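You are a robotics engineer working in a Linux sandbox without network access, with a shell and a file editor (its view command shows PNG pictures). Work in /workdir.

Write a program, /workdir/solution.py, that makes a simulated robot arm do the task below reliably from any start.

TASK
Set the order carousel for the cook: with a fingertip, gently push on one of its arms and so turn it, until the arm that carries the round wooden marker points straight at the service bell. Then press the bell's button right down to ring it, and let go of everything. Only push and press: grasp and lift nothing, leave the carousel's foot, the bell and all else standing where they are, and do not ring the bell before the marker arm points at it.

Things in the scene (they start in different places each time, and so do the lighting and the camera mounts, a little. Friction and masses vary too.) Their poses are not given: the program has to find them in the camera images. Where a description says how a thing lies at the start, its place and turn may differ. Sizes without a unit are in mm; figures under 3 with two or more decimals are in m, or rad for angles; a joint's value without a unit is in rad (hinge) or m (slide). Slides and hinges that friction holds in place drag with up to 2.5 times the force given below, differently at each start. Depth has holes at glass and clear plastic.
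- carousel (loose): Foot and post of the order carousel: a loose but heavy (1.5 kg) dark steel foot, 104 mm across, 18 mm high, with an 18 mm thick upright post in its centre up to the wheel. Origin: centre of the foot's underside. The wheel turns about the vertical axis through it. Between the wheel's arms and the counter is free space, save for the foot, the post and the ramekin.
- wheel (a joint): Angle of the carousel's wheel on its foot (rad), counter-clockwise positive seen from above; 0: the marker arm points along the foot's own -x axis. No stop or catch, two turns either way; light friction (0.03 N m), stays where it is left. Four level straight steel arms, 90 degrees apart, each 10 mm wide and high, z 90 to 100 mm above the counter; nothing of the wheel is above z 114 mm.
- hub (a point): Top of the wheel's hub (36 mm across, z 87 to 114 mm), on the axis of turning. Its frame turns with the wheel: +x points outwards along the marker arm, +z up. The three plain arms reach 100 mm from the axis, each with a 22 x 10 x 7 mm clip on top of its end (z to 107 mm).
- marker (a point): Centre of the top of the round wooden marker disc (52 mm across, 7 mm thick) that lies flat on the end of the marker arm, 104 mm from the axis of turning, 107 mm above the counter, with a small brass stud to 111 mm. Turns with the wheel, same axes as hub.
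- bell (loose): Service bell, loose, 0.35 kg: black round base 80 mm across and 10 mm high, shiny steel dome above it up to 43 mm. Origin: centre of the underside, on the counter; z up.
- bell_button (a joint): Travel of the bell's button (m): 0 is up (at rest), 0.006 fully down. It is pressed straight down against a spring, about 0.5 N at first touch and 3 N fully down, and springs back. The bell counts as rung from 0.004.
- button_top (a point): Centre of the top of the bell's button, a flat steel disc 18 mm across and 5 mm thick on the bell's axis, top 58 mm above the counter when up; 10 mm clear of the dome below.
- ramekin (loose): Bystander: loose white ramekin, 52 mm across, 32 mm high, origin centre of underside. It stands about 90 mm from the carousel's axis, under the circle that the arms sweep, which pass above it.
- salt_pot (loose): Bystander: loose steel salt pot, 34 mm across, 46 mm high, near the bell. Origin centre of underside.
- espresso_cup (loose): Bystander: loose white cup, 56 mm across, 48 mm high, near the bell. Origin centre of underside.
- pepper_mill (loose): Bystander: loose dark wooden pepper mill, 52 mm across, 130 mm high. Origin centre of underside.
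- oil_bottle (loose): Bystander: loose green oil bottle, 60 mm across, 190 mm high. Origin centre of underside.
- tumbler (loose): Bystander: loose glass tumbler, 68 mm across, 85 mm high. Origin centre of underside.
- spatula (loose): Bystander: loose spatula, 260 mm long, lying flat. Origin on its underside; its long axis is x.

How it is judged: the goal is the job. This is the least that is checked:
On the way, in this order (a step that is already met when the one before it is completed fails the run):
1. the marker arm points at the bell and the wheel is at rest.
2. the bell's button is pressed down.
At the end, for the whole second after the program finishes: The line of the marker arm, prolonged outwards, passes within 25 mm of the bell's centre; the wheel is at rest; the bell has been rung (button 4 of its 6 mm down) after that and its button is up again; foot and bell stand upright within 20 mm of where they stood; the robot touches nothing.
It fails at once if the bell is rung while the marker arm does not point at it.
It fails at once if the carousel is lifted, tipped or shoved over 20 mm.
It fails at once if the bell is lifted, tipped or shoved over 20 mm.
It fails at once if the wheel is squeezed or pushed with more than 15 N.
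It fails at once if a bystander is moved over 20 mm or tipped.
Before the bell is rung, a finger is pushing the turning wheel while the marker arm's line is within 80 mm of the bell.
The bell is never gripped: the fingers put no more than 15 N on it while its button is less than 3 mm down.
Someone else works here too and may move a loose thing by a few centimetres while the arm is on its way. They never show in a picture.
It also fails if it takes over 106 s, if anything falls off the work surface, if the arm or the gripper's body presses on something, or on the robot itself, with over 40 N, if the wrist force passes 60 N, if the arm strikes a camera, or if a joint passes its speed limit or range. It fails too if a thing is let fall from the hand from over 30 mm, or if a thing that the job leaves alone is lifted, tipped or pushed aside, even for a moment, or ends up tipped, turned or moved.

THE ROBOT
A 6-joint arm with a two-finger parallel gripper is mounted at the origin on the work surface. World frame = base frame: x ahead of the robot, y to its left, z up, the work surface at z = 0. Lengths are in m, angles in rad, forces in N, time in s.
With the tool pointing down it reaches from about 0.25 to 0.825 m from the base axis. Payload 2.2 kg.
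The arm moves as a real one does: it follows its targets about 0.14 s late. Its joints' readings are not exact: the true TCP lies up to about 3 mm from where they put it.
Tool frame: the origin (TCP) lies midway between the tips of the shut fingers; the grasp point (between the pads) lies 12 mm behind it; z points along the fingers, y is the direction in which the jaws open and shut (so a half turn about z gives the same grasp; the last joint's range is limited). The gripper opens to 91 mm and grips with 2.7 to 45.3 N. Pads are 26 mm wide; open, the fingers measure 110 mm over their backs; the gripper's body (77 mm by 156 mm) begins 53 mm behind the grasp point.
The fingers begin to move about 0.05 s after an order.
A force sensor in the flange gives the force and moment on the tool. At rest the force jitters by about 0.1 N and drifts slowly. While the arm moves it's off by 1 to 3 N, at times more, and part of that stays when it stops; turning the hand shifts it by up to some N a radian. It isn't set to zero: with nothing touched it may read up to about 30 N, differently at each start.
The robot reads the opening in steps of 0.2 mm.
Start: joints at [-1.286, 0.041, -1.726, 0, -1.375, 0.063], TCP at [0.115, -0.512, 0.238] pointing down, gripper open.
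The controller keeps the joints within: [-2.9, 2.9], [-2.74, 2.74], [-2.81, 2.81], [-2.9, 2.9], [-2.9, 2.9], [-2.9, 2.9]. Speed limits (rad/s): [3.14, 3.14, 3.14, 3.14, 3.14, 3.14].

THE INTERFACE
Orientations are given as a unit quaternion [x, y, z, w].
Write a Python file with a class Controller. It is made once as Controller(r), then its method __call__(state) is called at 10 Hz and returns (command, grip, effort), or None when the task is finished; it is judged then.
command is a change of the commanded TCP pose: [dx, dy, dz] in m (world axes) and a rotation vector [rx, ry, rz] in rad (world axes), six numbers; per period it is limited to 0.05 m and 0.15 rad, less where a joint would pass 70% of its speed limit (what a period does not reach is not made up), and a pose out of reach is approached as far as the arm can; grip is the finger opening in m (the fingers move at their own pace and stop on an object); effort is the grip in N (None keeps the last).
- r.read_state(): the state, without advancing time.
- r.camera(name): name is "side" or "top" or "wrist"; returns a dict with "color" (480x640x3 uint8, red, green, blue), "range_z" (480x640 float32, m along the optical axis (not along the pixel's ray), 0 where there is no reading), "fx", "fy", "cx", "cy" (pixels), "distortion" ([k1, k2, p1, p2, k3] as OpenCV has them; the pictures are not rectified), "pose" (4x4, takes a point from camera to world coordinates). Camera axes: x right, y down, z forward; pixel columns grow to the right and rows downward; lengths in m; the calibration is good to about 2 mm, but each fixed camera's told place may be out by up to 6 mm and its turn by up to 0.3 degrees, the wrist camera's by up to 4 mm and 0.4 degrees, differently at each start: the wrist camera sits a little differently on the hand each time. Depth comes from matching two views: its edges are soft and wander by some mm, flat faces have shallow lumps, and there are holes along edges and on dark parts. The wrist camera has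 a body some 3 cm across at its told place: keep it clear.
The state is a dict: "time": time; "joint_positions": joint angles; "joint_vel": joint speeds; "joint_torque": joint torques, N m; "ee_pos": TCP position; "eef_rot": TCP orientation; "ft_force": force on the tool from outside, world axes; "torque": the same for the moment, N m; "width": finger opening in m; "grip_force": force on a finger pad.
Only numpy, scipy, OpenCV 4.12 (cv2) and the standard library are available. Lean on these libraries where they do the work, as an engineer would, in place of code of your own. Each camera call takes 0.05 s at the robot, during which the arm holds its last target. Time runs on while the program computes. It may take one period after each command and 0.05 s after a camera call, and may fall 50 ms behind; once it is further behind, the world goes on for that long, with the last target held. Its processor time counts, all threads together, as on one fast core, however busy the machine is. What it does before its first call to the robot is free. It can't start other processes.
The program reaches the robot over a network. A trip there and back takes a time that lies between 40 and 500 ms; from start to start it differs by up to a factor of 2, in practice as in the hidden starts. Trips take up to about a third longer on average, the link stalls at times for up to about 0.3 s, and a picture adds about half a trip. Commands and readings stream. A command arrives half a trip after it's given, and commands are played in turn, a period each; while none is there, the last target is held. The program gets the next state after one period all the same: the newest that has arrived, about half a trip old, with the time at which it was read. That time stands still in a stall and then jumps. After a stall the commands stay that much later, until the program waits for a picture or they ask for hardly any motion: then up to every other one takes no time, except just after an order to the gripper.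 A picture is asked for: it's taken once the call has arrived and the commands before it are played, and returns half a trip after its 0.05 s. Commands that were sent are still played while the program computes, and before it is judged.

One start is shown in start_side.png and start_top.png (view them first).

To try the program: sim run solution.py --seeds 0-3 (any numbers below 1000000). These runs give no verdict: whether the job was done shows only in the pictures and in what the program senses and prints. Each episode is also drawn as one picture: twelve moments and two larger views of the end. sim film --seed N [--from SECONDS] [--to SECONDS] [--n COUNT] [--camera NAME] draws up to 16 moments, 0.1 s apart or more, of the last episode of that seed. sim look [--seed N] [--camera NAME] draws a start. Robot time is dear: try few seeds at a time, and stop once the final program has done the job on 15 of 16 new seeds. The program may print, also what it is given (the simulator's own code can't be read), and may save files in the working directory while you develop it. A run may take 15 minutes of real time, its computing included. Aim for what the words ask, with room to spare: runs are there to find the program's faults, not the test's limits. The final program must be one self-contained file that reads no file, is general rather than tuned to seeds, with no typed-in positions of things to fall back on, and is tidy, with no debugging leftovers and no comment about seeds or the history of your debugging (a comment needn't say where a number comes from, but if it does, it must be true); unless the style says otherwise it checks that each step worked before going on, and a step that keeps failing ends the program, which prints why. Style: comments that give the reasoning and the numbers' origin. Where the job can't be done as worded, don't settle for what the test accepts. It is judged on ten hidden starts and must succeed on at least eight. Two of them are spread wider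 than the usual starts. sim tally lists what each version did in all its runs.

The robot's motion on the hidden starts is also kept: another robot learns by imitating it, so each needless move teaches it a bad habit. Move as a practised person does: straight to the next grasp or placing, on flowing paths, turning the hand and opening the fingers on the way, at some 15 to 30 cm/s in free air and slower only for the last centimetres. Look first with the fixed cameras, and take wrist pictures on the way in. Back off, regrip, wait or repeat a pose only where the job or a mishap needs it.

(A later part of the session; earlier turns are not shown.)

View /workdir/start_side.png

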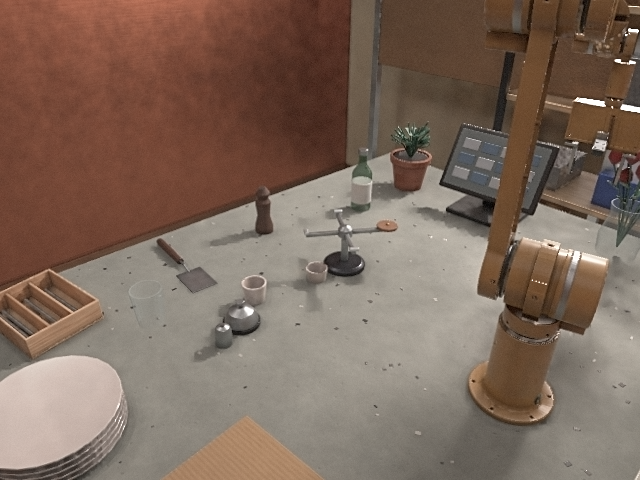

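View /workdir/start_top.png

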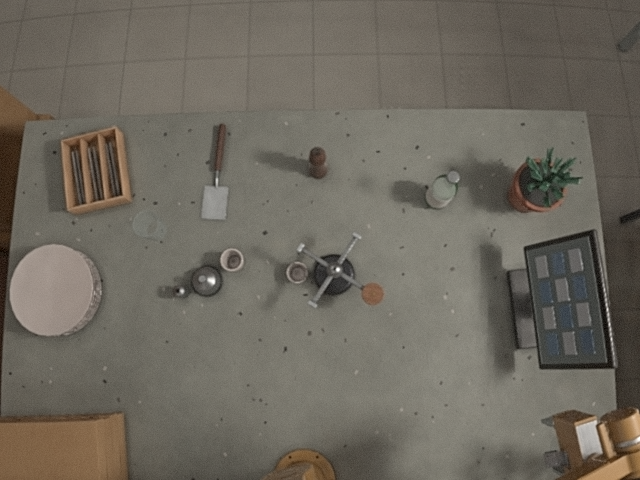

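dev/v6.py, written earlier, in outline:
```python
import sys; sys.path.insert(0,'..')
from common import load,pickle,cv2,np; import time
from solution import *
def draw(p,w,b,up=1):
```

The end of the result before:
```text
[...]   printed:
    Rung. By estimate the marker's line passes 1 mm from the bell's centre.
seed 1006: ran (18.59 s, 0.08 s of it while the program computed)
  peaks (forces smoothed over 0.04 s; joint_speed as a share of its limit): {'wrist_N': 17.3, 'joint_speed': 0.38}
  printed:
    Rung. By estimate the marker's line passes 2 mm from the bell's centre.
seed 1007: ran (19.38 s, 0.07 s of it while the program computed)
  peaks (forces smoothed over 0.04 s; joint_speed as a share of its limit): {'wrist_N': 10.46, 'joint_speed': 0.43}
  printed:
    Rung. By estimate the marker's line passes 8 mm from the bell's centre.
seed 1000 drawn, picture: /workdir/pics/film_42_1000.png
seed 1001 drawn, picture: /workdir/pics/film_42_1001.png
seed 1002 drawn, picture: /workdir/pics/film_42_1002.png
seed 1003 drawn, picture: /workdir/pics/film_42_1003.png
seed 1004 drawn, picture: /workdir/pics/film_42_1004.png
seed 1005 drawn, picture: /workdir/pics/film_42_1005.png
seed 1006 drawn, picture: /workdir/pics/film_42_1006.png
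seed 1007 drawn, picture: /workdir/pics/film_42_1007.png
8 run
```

```bash
cd /workdir; sim run solution.py --seeds 1008-1015; sim tally; python3 - <<'E'
import cv2,glob,numpy as np
for n,rg in (('a',range(1000,1008)),('b',range(1008,1016))):
    ims=[]
    for s in rg:
        im=cv2.imread(sorted(glob.glob('pics/film_*_%d.png'%s))[-1]); e=np.hstack([cv2.resize(im[675:,:600],(400,300)),cv2.resize(im[675+90:675+330,600+110:600+500],(488,300),interpolation=cv2.INTER_CUBIC)]); cv2.putText(e,str(s),(300,20),0,.7,(0,255,255),2); ims.append(e)
    cv2.imwrite('pics/%s.png'%n,np.vstack([np.hstack(ims[i:i+2]) for i in range(0,8,2)]))
E
```

View /workdir/pics/a.png

View /workdir/pics/b.png

```text
seed 1008: ran (19.45 s, 0.09 s of it while the program computed)
  peaks (forces smoothed over 0.04 s; joint_speed as a share of its limit): {'wrist_N': 13.08, 'joint_speed': 0.44}
  printed:
    Rung. By estimate the marker's line passes 2 mm from the bell's centre.
seed 1009: ran (19.07 s, 0.1 s of it while the program computed)
  peaks (forces smoothed over 0.04 s; joint_speed as a share of its limit): {'wrist_N': 9.03, 'joint_speed': 0.43}
  printed:
    Rung. By estimate the marker's line passes 9 mm from the bell's centre.
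seed 1010: ran (17.22 s, 0.1 s of it while the program computed)
  peaks (forces smoothed over 0.04 s; joint_speed as a share of its limit): {'wrist_N': 9.59, 'joint_speed': 0.37}
  printed:
    Rung. By estimate the marker's line passes 5 mm from the bell's centre.
seed 1011: ran (18.95 s, 0.09 s of it while the program computed)
  peaks (forces smoothed over 0.04 s; joint_speed as a share of its limit): {'wrist_N': 8.35, 'joint_speed': 0.39}
  printed:
    Rung. By estimate the marker's line passes 8 mm from the bell's centre.
seed 1012: ran (20.9 s, 0.06 s of it while the program computed)
  peaks (forces smoothed over 0.04 s; joint_speed as a share of its limit): {'wrist_N': 10.31, 'joint_speed': 0.44}
  printed:
    Rung. By estimate the marker's line passes 1 mm from the bell's centre.
seed 1013: ran (18.07 s, 0.07 s of it while the program computed)
  peaks (forces smoothed over 0.04 s; joint_speed as a share of its limit): {'wrist_N': 10.03, 'joint_speed': 0.42}
  printed:
    Rung. By estimate the marker's line passes 2 mm from the bell's centre.
seed 1014: ran (19.19 s, 0.06 s of it while the program computed)
  peaks (forces smoothed over 0.04 s; joint_speed as a share of its limit): {'wrist_N': 6.36, 'joint_speed': 0.32}
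  printed:
    Rung. By estimate the marker's line passes 4 mm from the bell's centre.
seed 1015: ran (18.12 s, 0.07 s of it while the program computed)
  peaks (forces smoothed over 0.04 s; joint_speed as a share of its limit): {'wrist_N': 8.75, 'joint_speed': 0.34}
  printed:
    Rung. By estimate the marker's line passes 12 mm from the bell's centre.
seed 1008 drawn, picture: /workdir/pics/film_50_1008.png
seed 1009 drawn, picture: /workdir/pics/film_50_1009.png
seed 1010 drawn, picture: /workdir/pics/film_50_1010.png
seed 1011 drawn, picture: /workdir/pics/film_50_1011.png
seed 1012 drawn, picture: /workdir/pics/film_50_1012.png
seed 1013 drawn, picture: /workdir/pics/film_50_1013.png
seed 1014 drawn, picture: /workdir/pics/film_50_1014.png
seed 1015 drawn, picture: /workdir/pics/film_50_1015.png
8 run
version 1, dev/dump.py: 2 runs, on seeds 0-1; peak wrist force 0 N, highest fall 0 mm, largest shift of a thing to be left alone 0 mm
version 2, dev/dump.py: 10 runs, on seeds 2-11; peak wrist force 0 N, highest fall 0 mm, largest shift of a thing to be left alone 0 mm
version 3, dev/ex.py: 2 runs, on seeds 3,8; peak wrist force 18 N, highest fall 0 mm, largest shift of a thing to be left alone 3 mm
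version 4, dev/logged.py: 4 runs, on seeds 0-3; peak wrist force 8 N, highest fall 0 mm, largest shift of a thing to be left alone 3 mm
version 5, dev/logged.py: 6 runs, on seeds 4-9; peak wrist force 14 N, highest fall 0 mm, largest shift of a thing to be left alone 2 mm
version 6, dev/inj_wheel.py: 3 runs, on seeds 10-12; peak wrist force 13 N, highest fall 0 mm, largest shift of a thing to be left alone 2 mm
version 7, dev/inj_late.py: 3 runs, on seeds 13-15; peak wrist force 11 N, highest fall 0 mm, largest shift of a thing to be left alone 3 mm
version 8, dev/logged.py: 4 runs, on seeds 12,139,153,165; peak wrist force 12 N, highest fall 0 mm, largest shift of a thing to be left alone 1 mm
version 9, solution.py as it stands: 16 runs, on seeds 1000-1015; peak wrist force 17 N, highest fall 0 mm, largest shift of a thing to be left alone 2 mm
```

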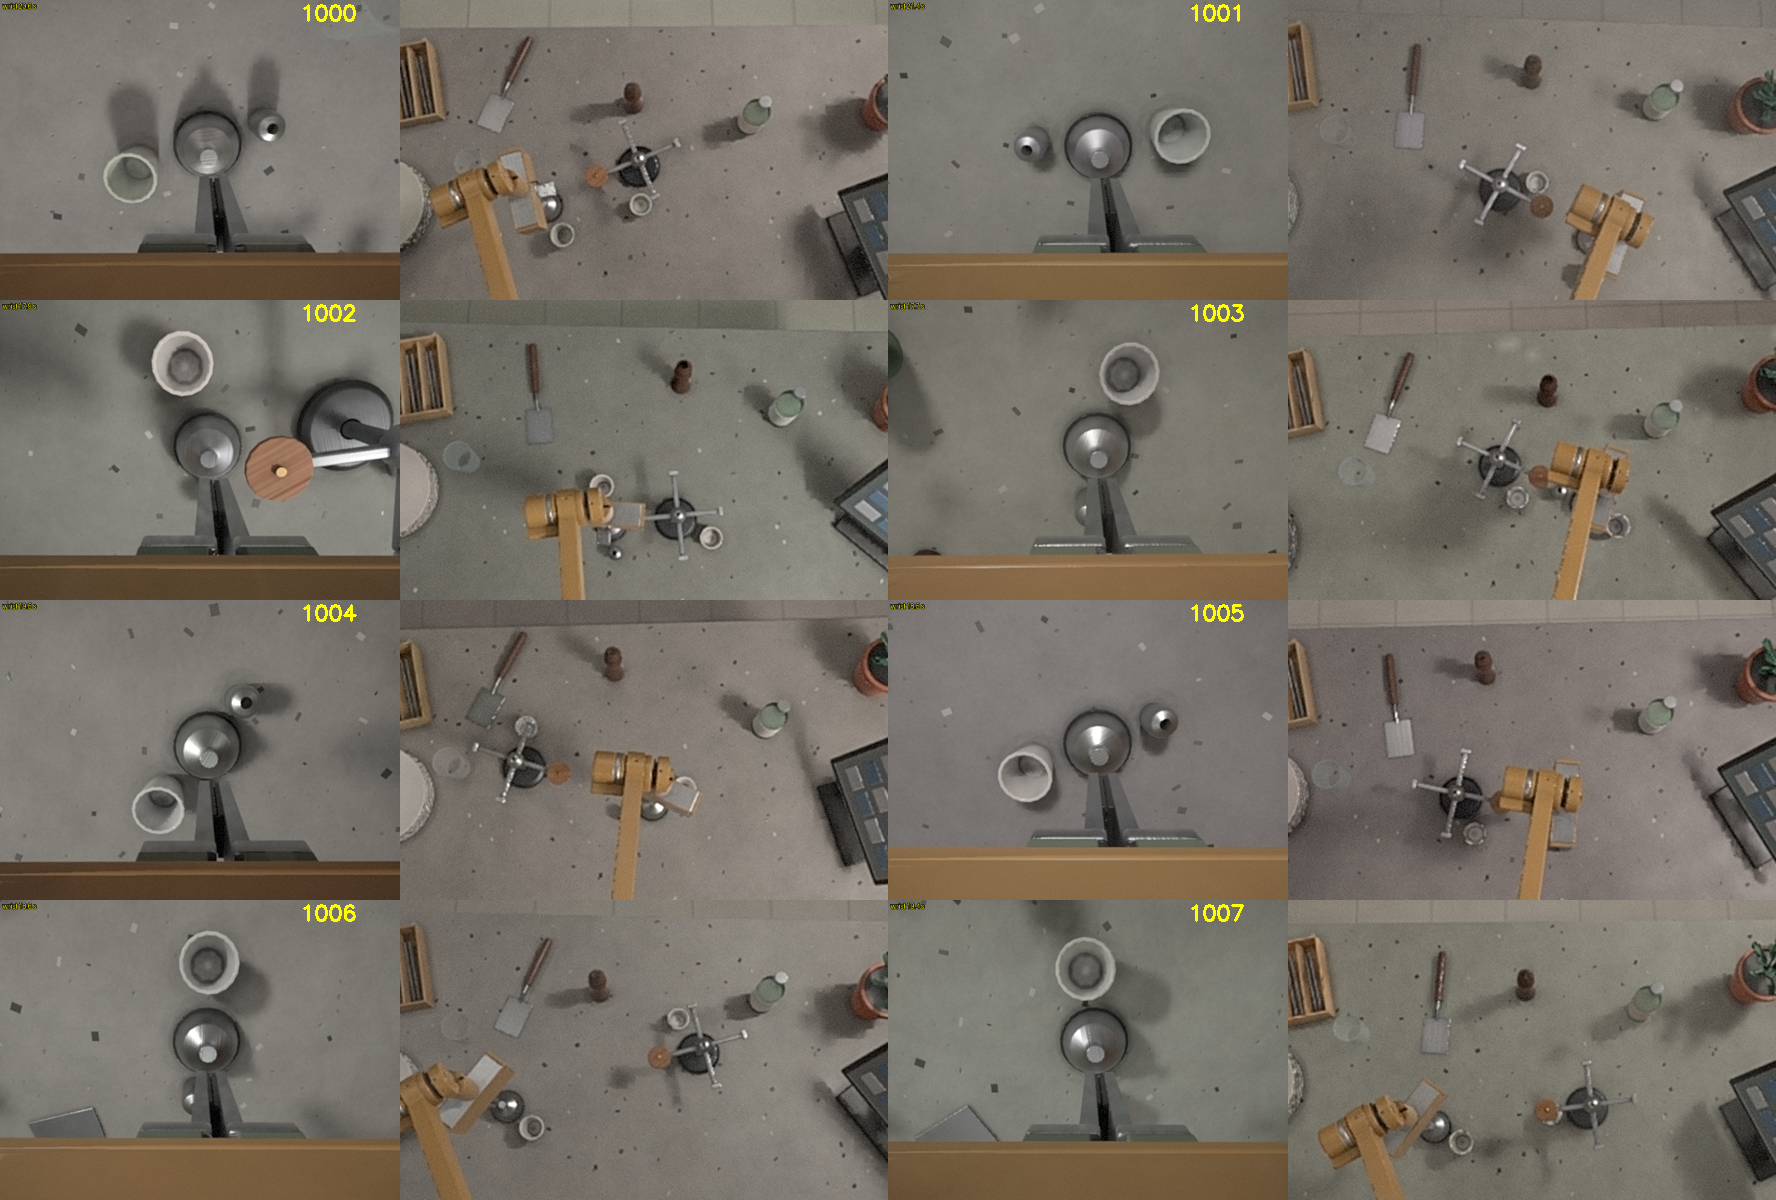

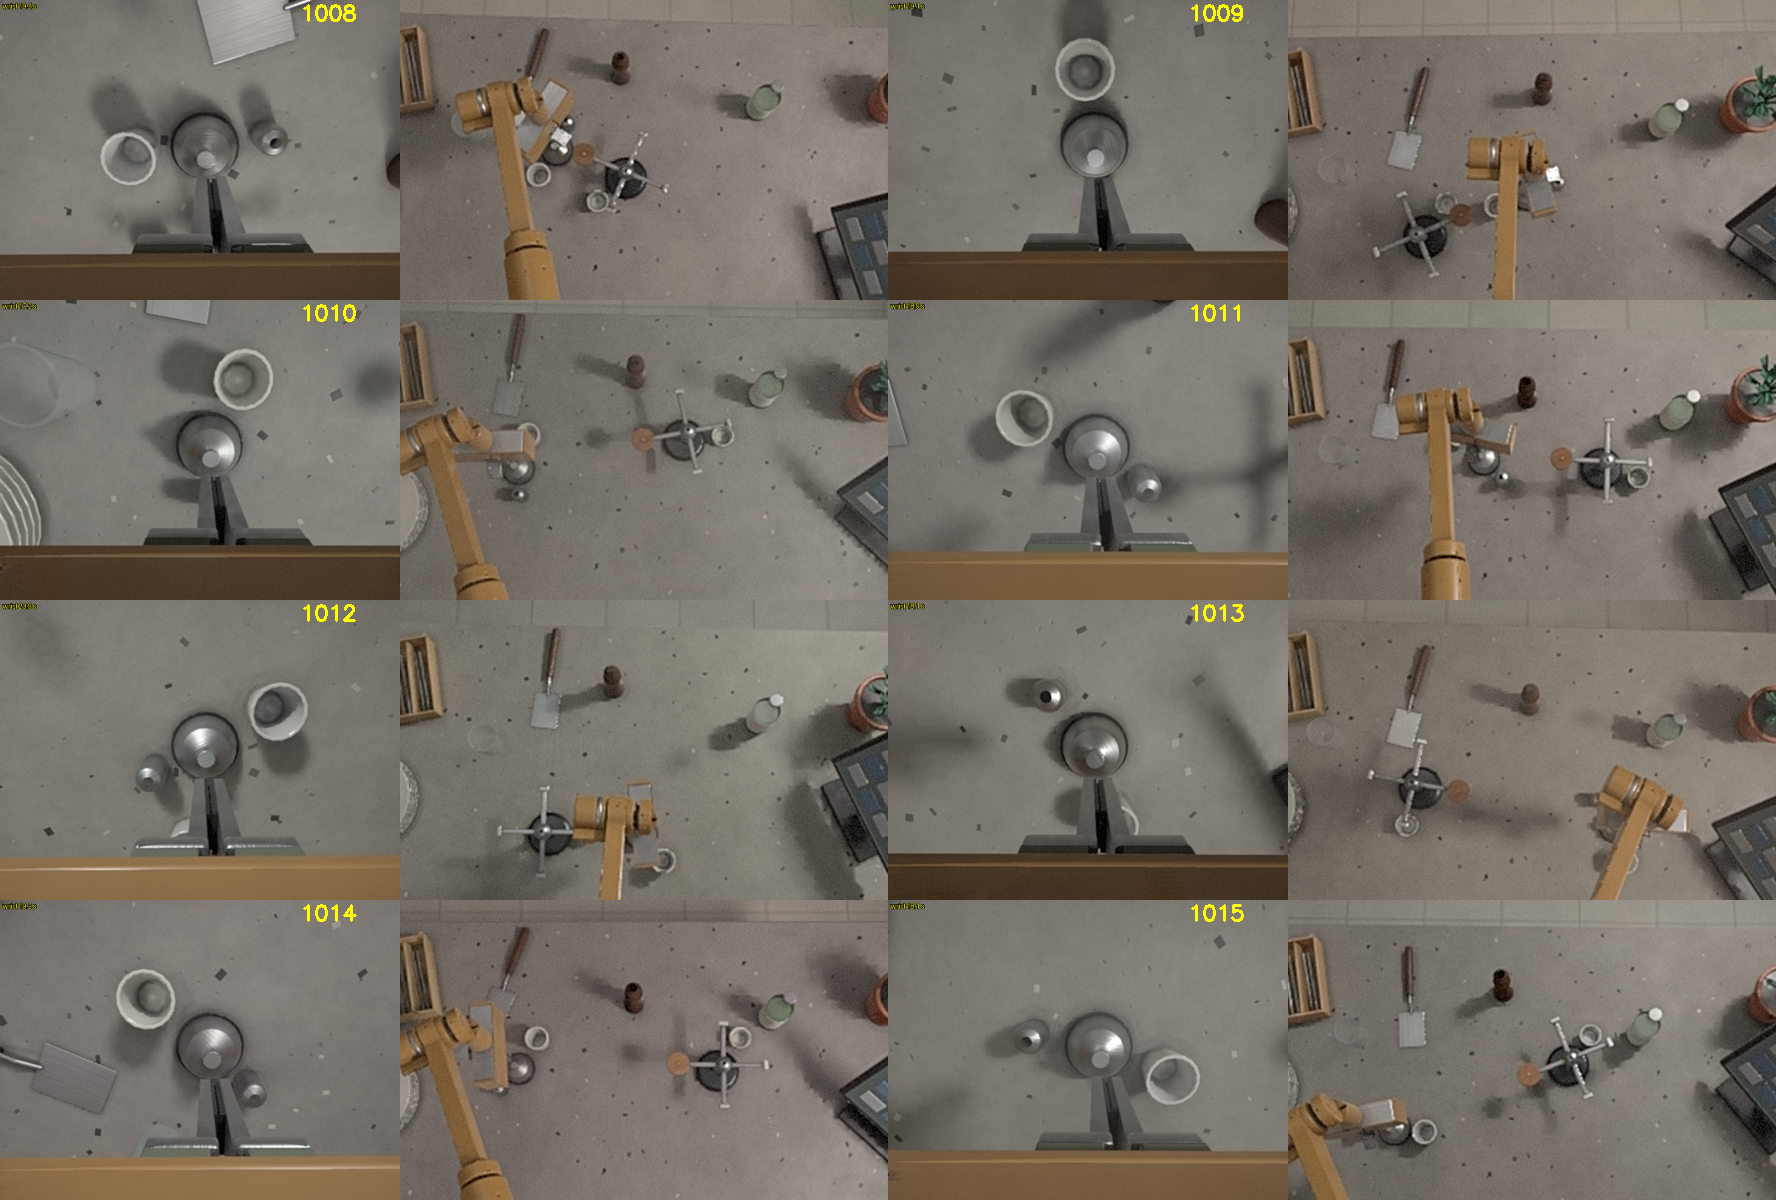

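```bash
cd /workdir; sim film --seed 1002 --from 4 --to 17.8 --n 16 --camera wrist; cd dev; python3 - <<'E'
from v6 import *
import glob
ims=[]
for rid,seed in ((9177,4),(9178,5),(9179,7),(10176,9),(24380,153),(24389,165)):
    log,pics=pickle.load(open('runs/r_%d.pkl'%rid,'rb')); a=pics[-2][3]['color'][...,::-1]
    b=cv2.resize(cv2.imread(sorted(glob.glob('../pics/film_*_%d.png'%seed))[-1])[675:,:600],(640,480))
    ga,gb=[cv2.cvtColor(x,6).astype(np.float32) for x in (a,b)]; M=np.eye(2,3,dtype=np.float32); m=np.zeros((480,640),np.uint8); m[20:380]=1; cv2.circle(m,(330,235),75,0,-1); m[270:,290:400]=0
    hp=lambda g:cv2.GaussianBlur(g,(0,0),2)-cv2.GaussianBlur(g,(0,0),10)
    M=cv2.findTransformECC(hp(ga),hp(gb),M,cv2.MOTION_AFFINE,(3,100,1e-6),m,5)[1]; gb=cv2.warpAffine(gb,M,(640,480),flags=cv2.WARP_INVERSE_MAP|1)
    ims.append(np.dstack([gb,gb,ga]).astype(np.uint8)[60:380])
cv2.imwrite('../pics/a.png',np.vstack([np.hstack(ims[:3]),np.hstack(ims[3:])]))
E
ls -t ../pics | head -3
```

View /workdir/pics/a.png

```text
picture: /workdir/pics/part_0_1002.png
part_0_1002.png
b.png
a.png
Traceback (most recent call last):
  File "<stdin>", line 9, in <module>
cv2.error: OpenCV(4.12.0) /io/opencv/modules/video/src/ecc.cpp:589: error: (-7:Iterations do not converge) The algorithm stopped before its convergence. The correlation is going to be minimized. Images may be uncorrelated or non-overlapped in function 'findTransformECC'
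```

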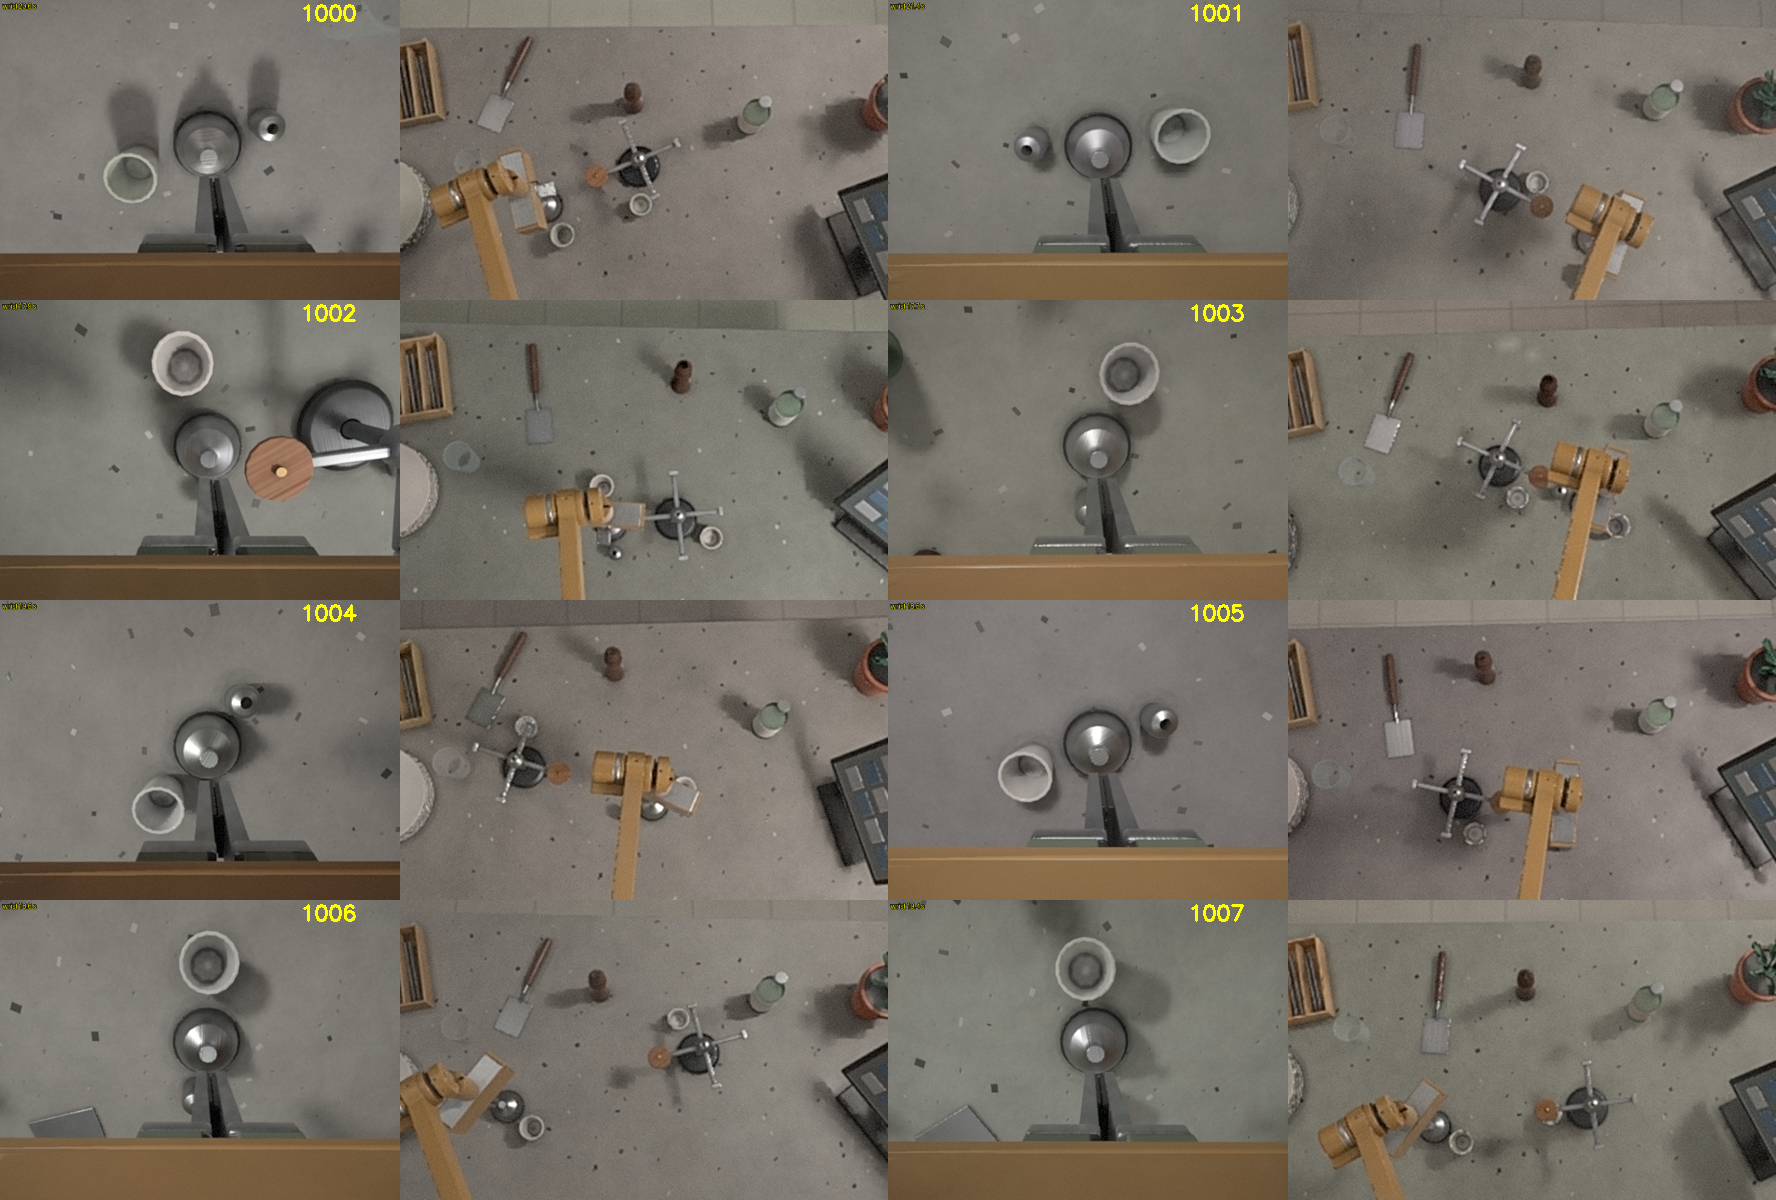

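```bash
cd /workdir/dev; python3 - <<'E'
from v6 import *
import glob
ims=[]
for rid,seed in ((9177,4),(9178,5),(9179,7),(10176,9),(24380,153),(24389,165)):
    log,pics=pickle.load(open('runs/r_%d.pkl'%rid,'rb')); a=pics[-2][3]['color'][...,::-1]
    b=cv2.resize(cv2.imread(sorted(glob.glob('../pics/film_*_%d.png'%seed))[-1])[675:,:600],(640,480))
    ga,gb=[cv2.cvtColor(x,6).astype(np.float32) for x in (a,b)]; m=np.zeros((480,640),np.float32); m[30:380,30:610]=1; cv2.circle(m,(330,235),70,0,-1); m[270:,290:400]=0
    hp=lambda g:cv2.GaussianBlur(g,(0,0),1.5)-cv2.GaussianBlur(g,(0,0),6)
    j,i=cv2.minMaxLoc(cv2.matchTemplate(hp(gb),(hp(ga)*m)[30:380,30:610],cv2.TM_CCORR))[3]; gb=np.roll(gb,(30-i,30-j),(0,1))
    ims.append(np.dstack([gb,gb,ga]).astype(np.uint8)[60:380])
    q=np.array([l[1]['ee_pos'] for l in log]); k=q[:,2].argmin(); print(seed,'sideways travel while on the button, mm:',(1e3*np.linalg.norm(q[q[:,2]<.06][:,:2]-q[k,:2],axis=1)).max().round(1))
cv2.imwrite('../pics/c.png',np.vstack([np.hstack(ims[:3]),np.hstack(ims[3:])]))
E
```

View /workdir/pics/c.png

View /workdir/pics/part_0_1002.png

```text
4 sideways travel while on the button, mm: 2.4
5 sideways travel while on the button, mm: 0.9
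7 sideways travel while on the button, mm: 1.3
9 sideways travel while on the button, mm: 0.2
153 sideways travel while on the button, mm: 1.3
165 sideways travel while on the button, mm: 4.7
```

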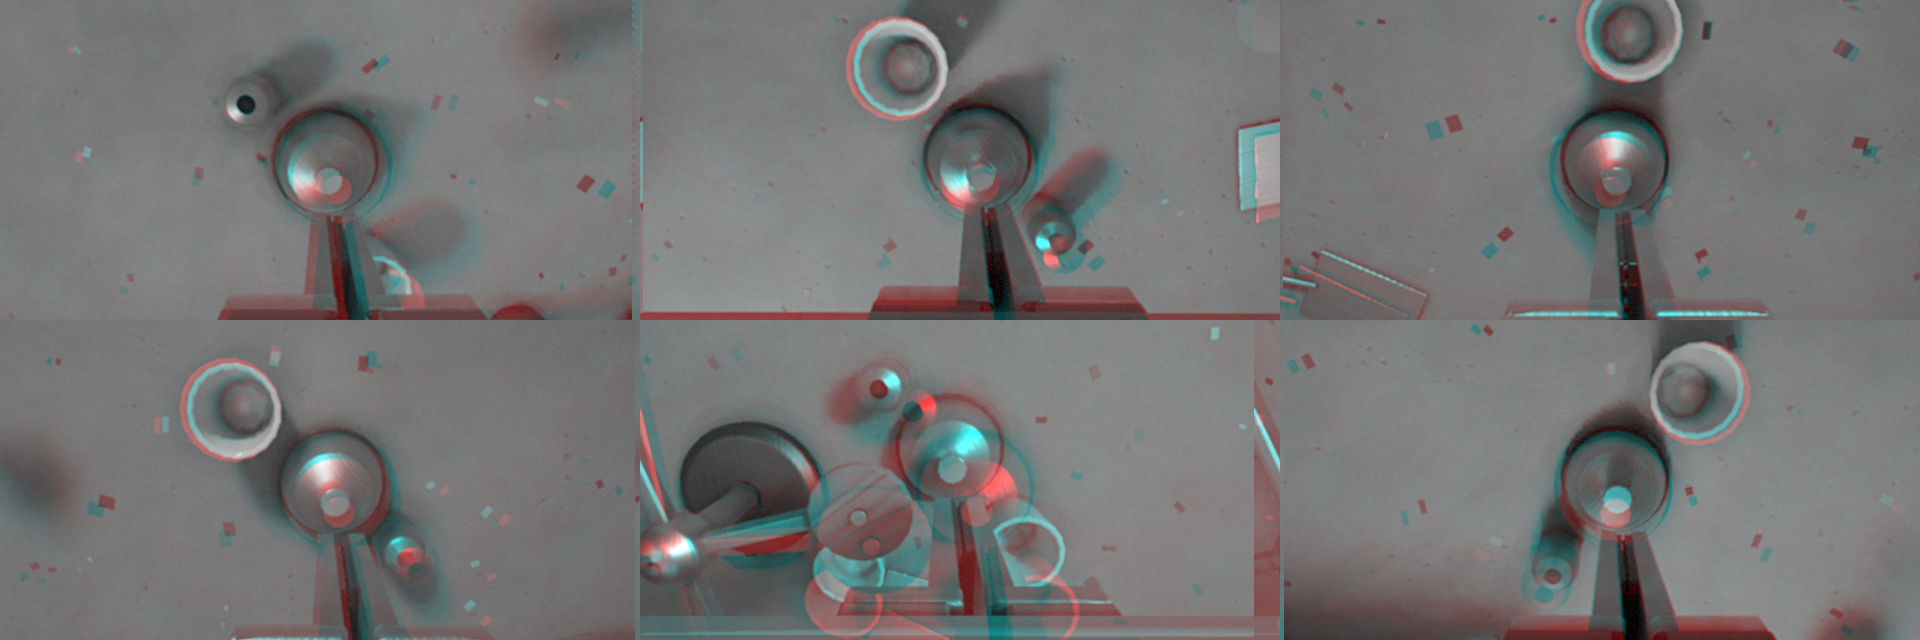

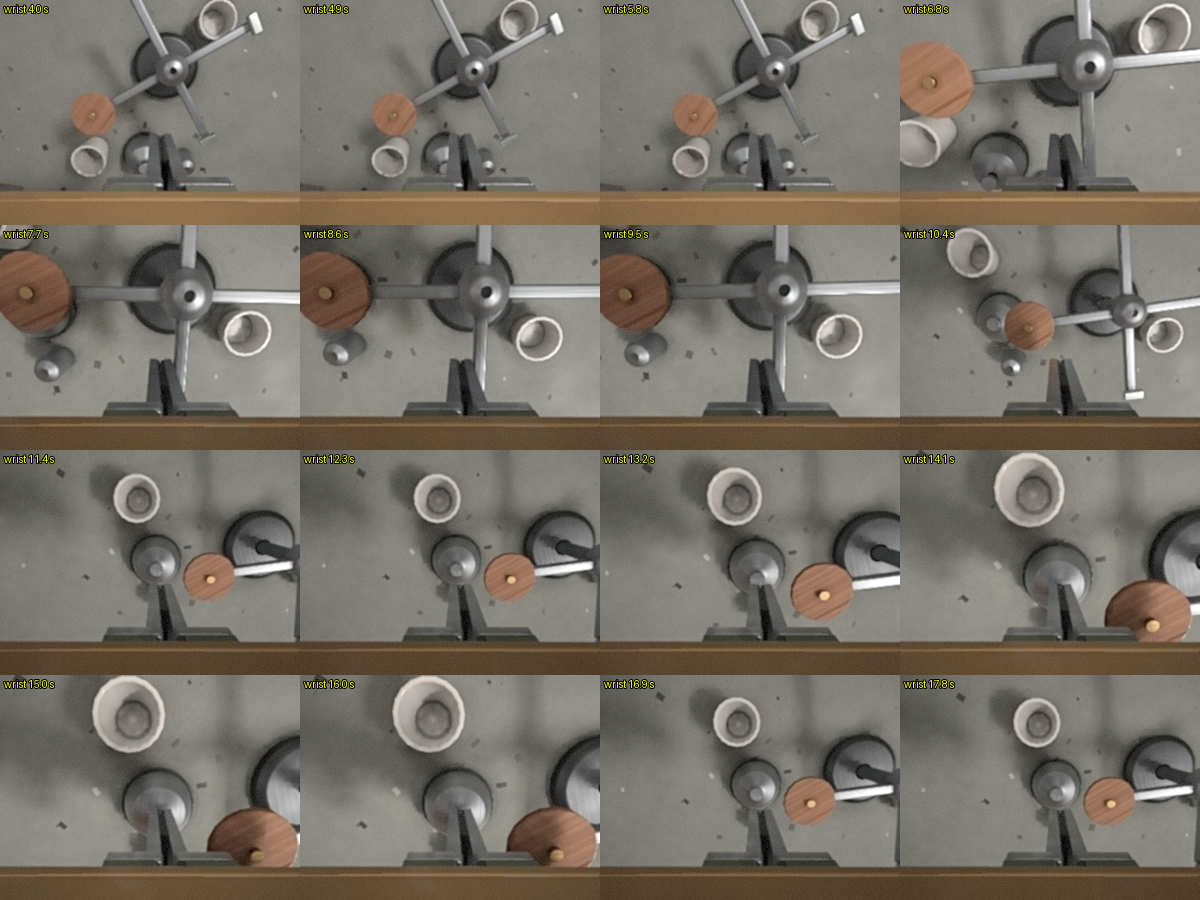

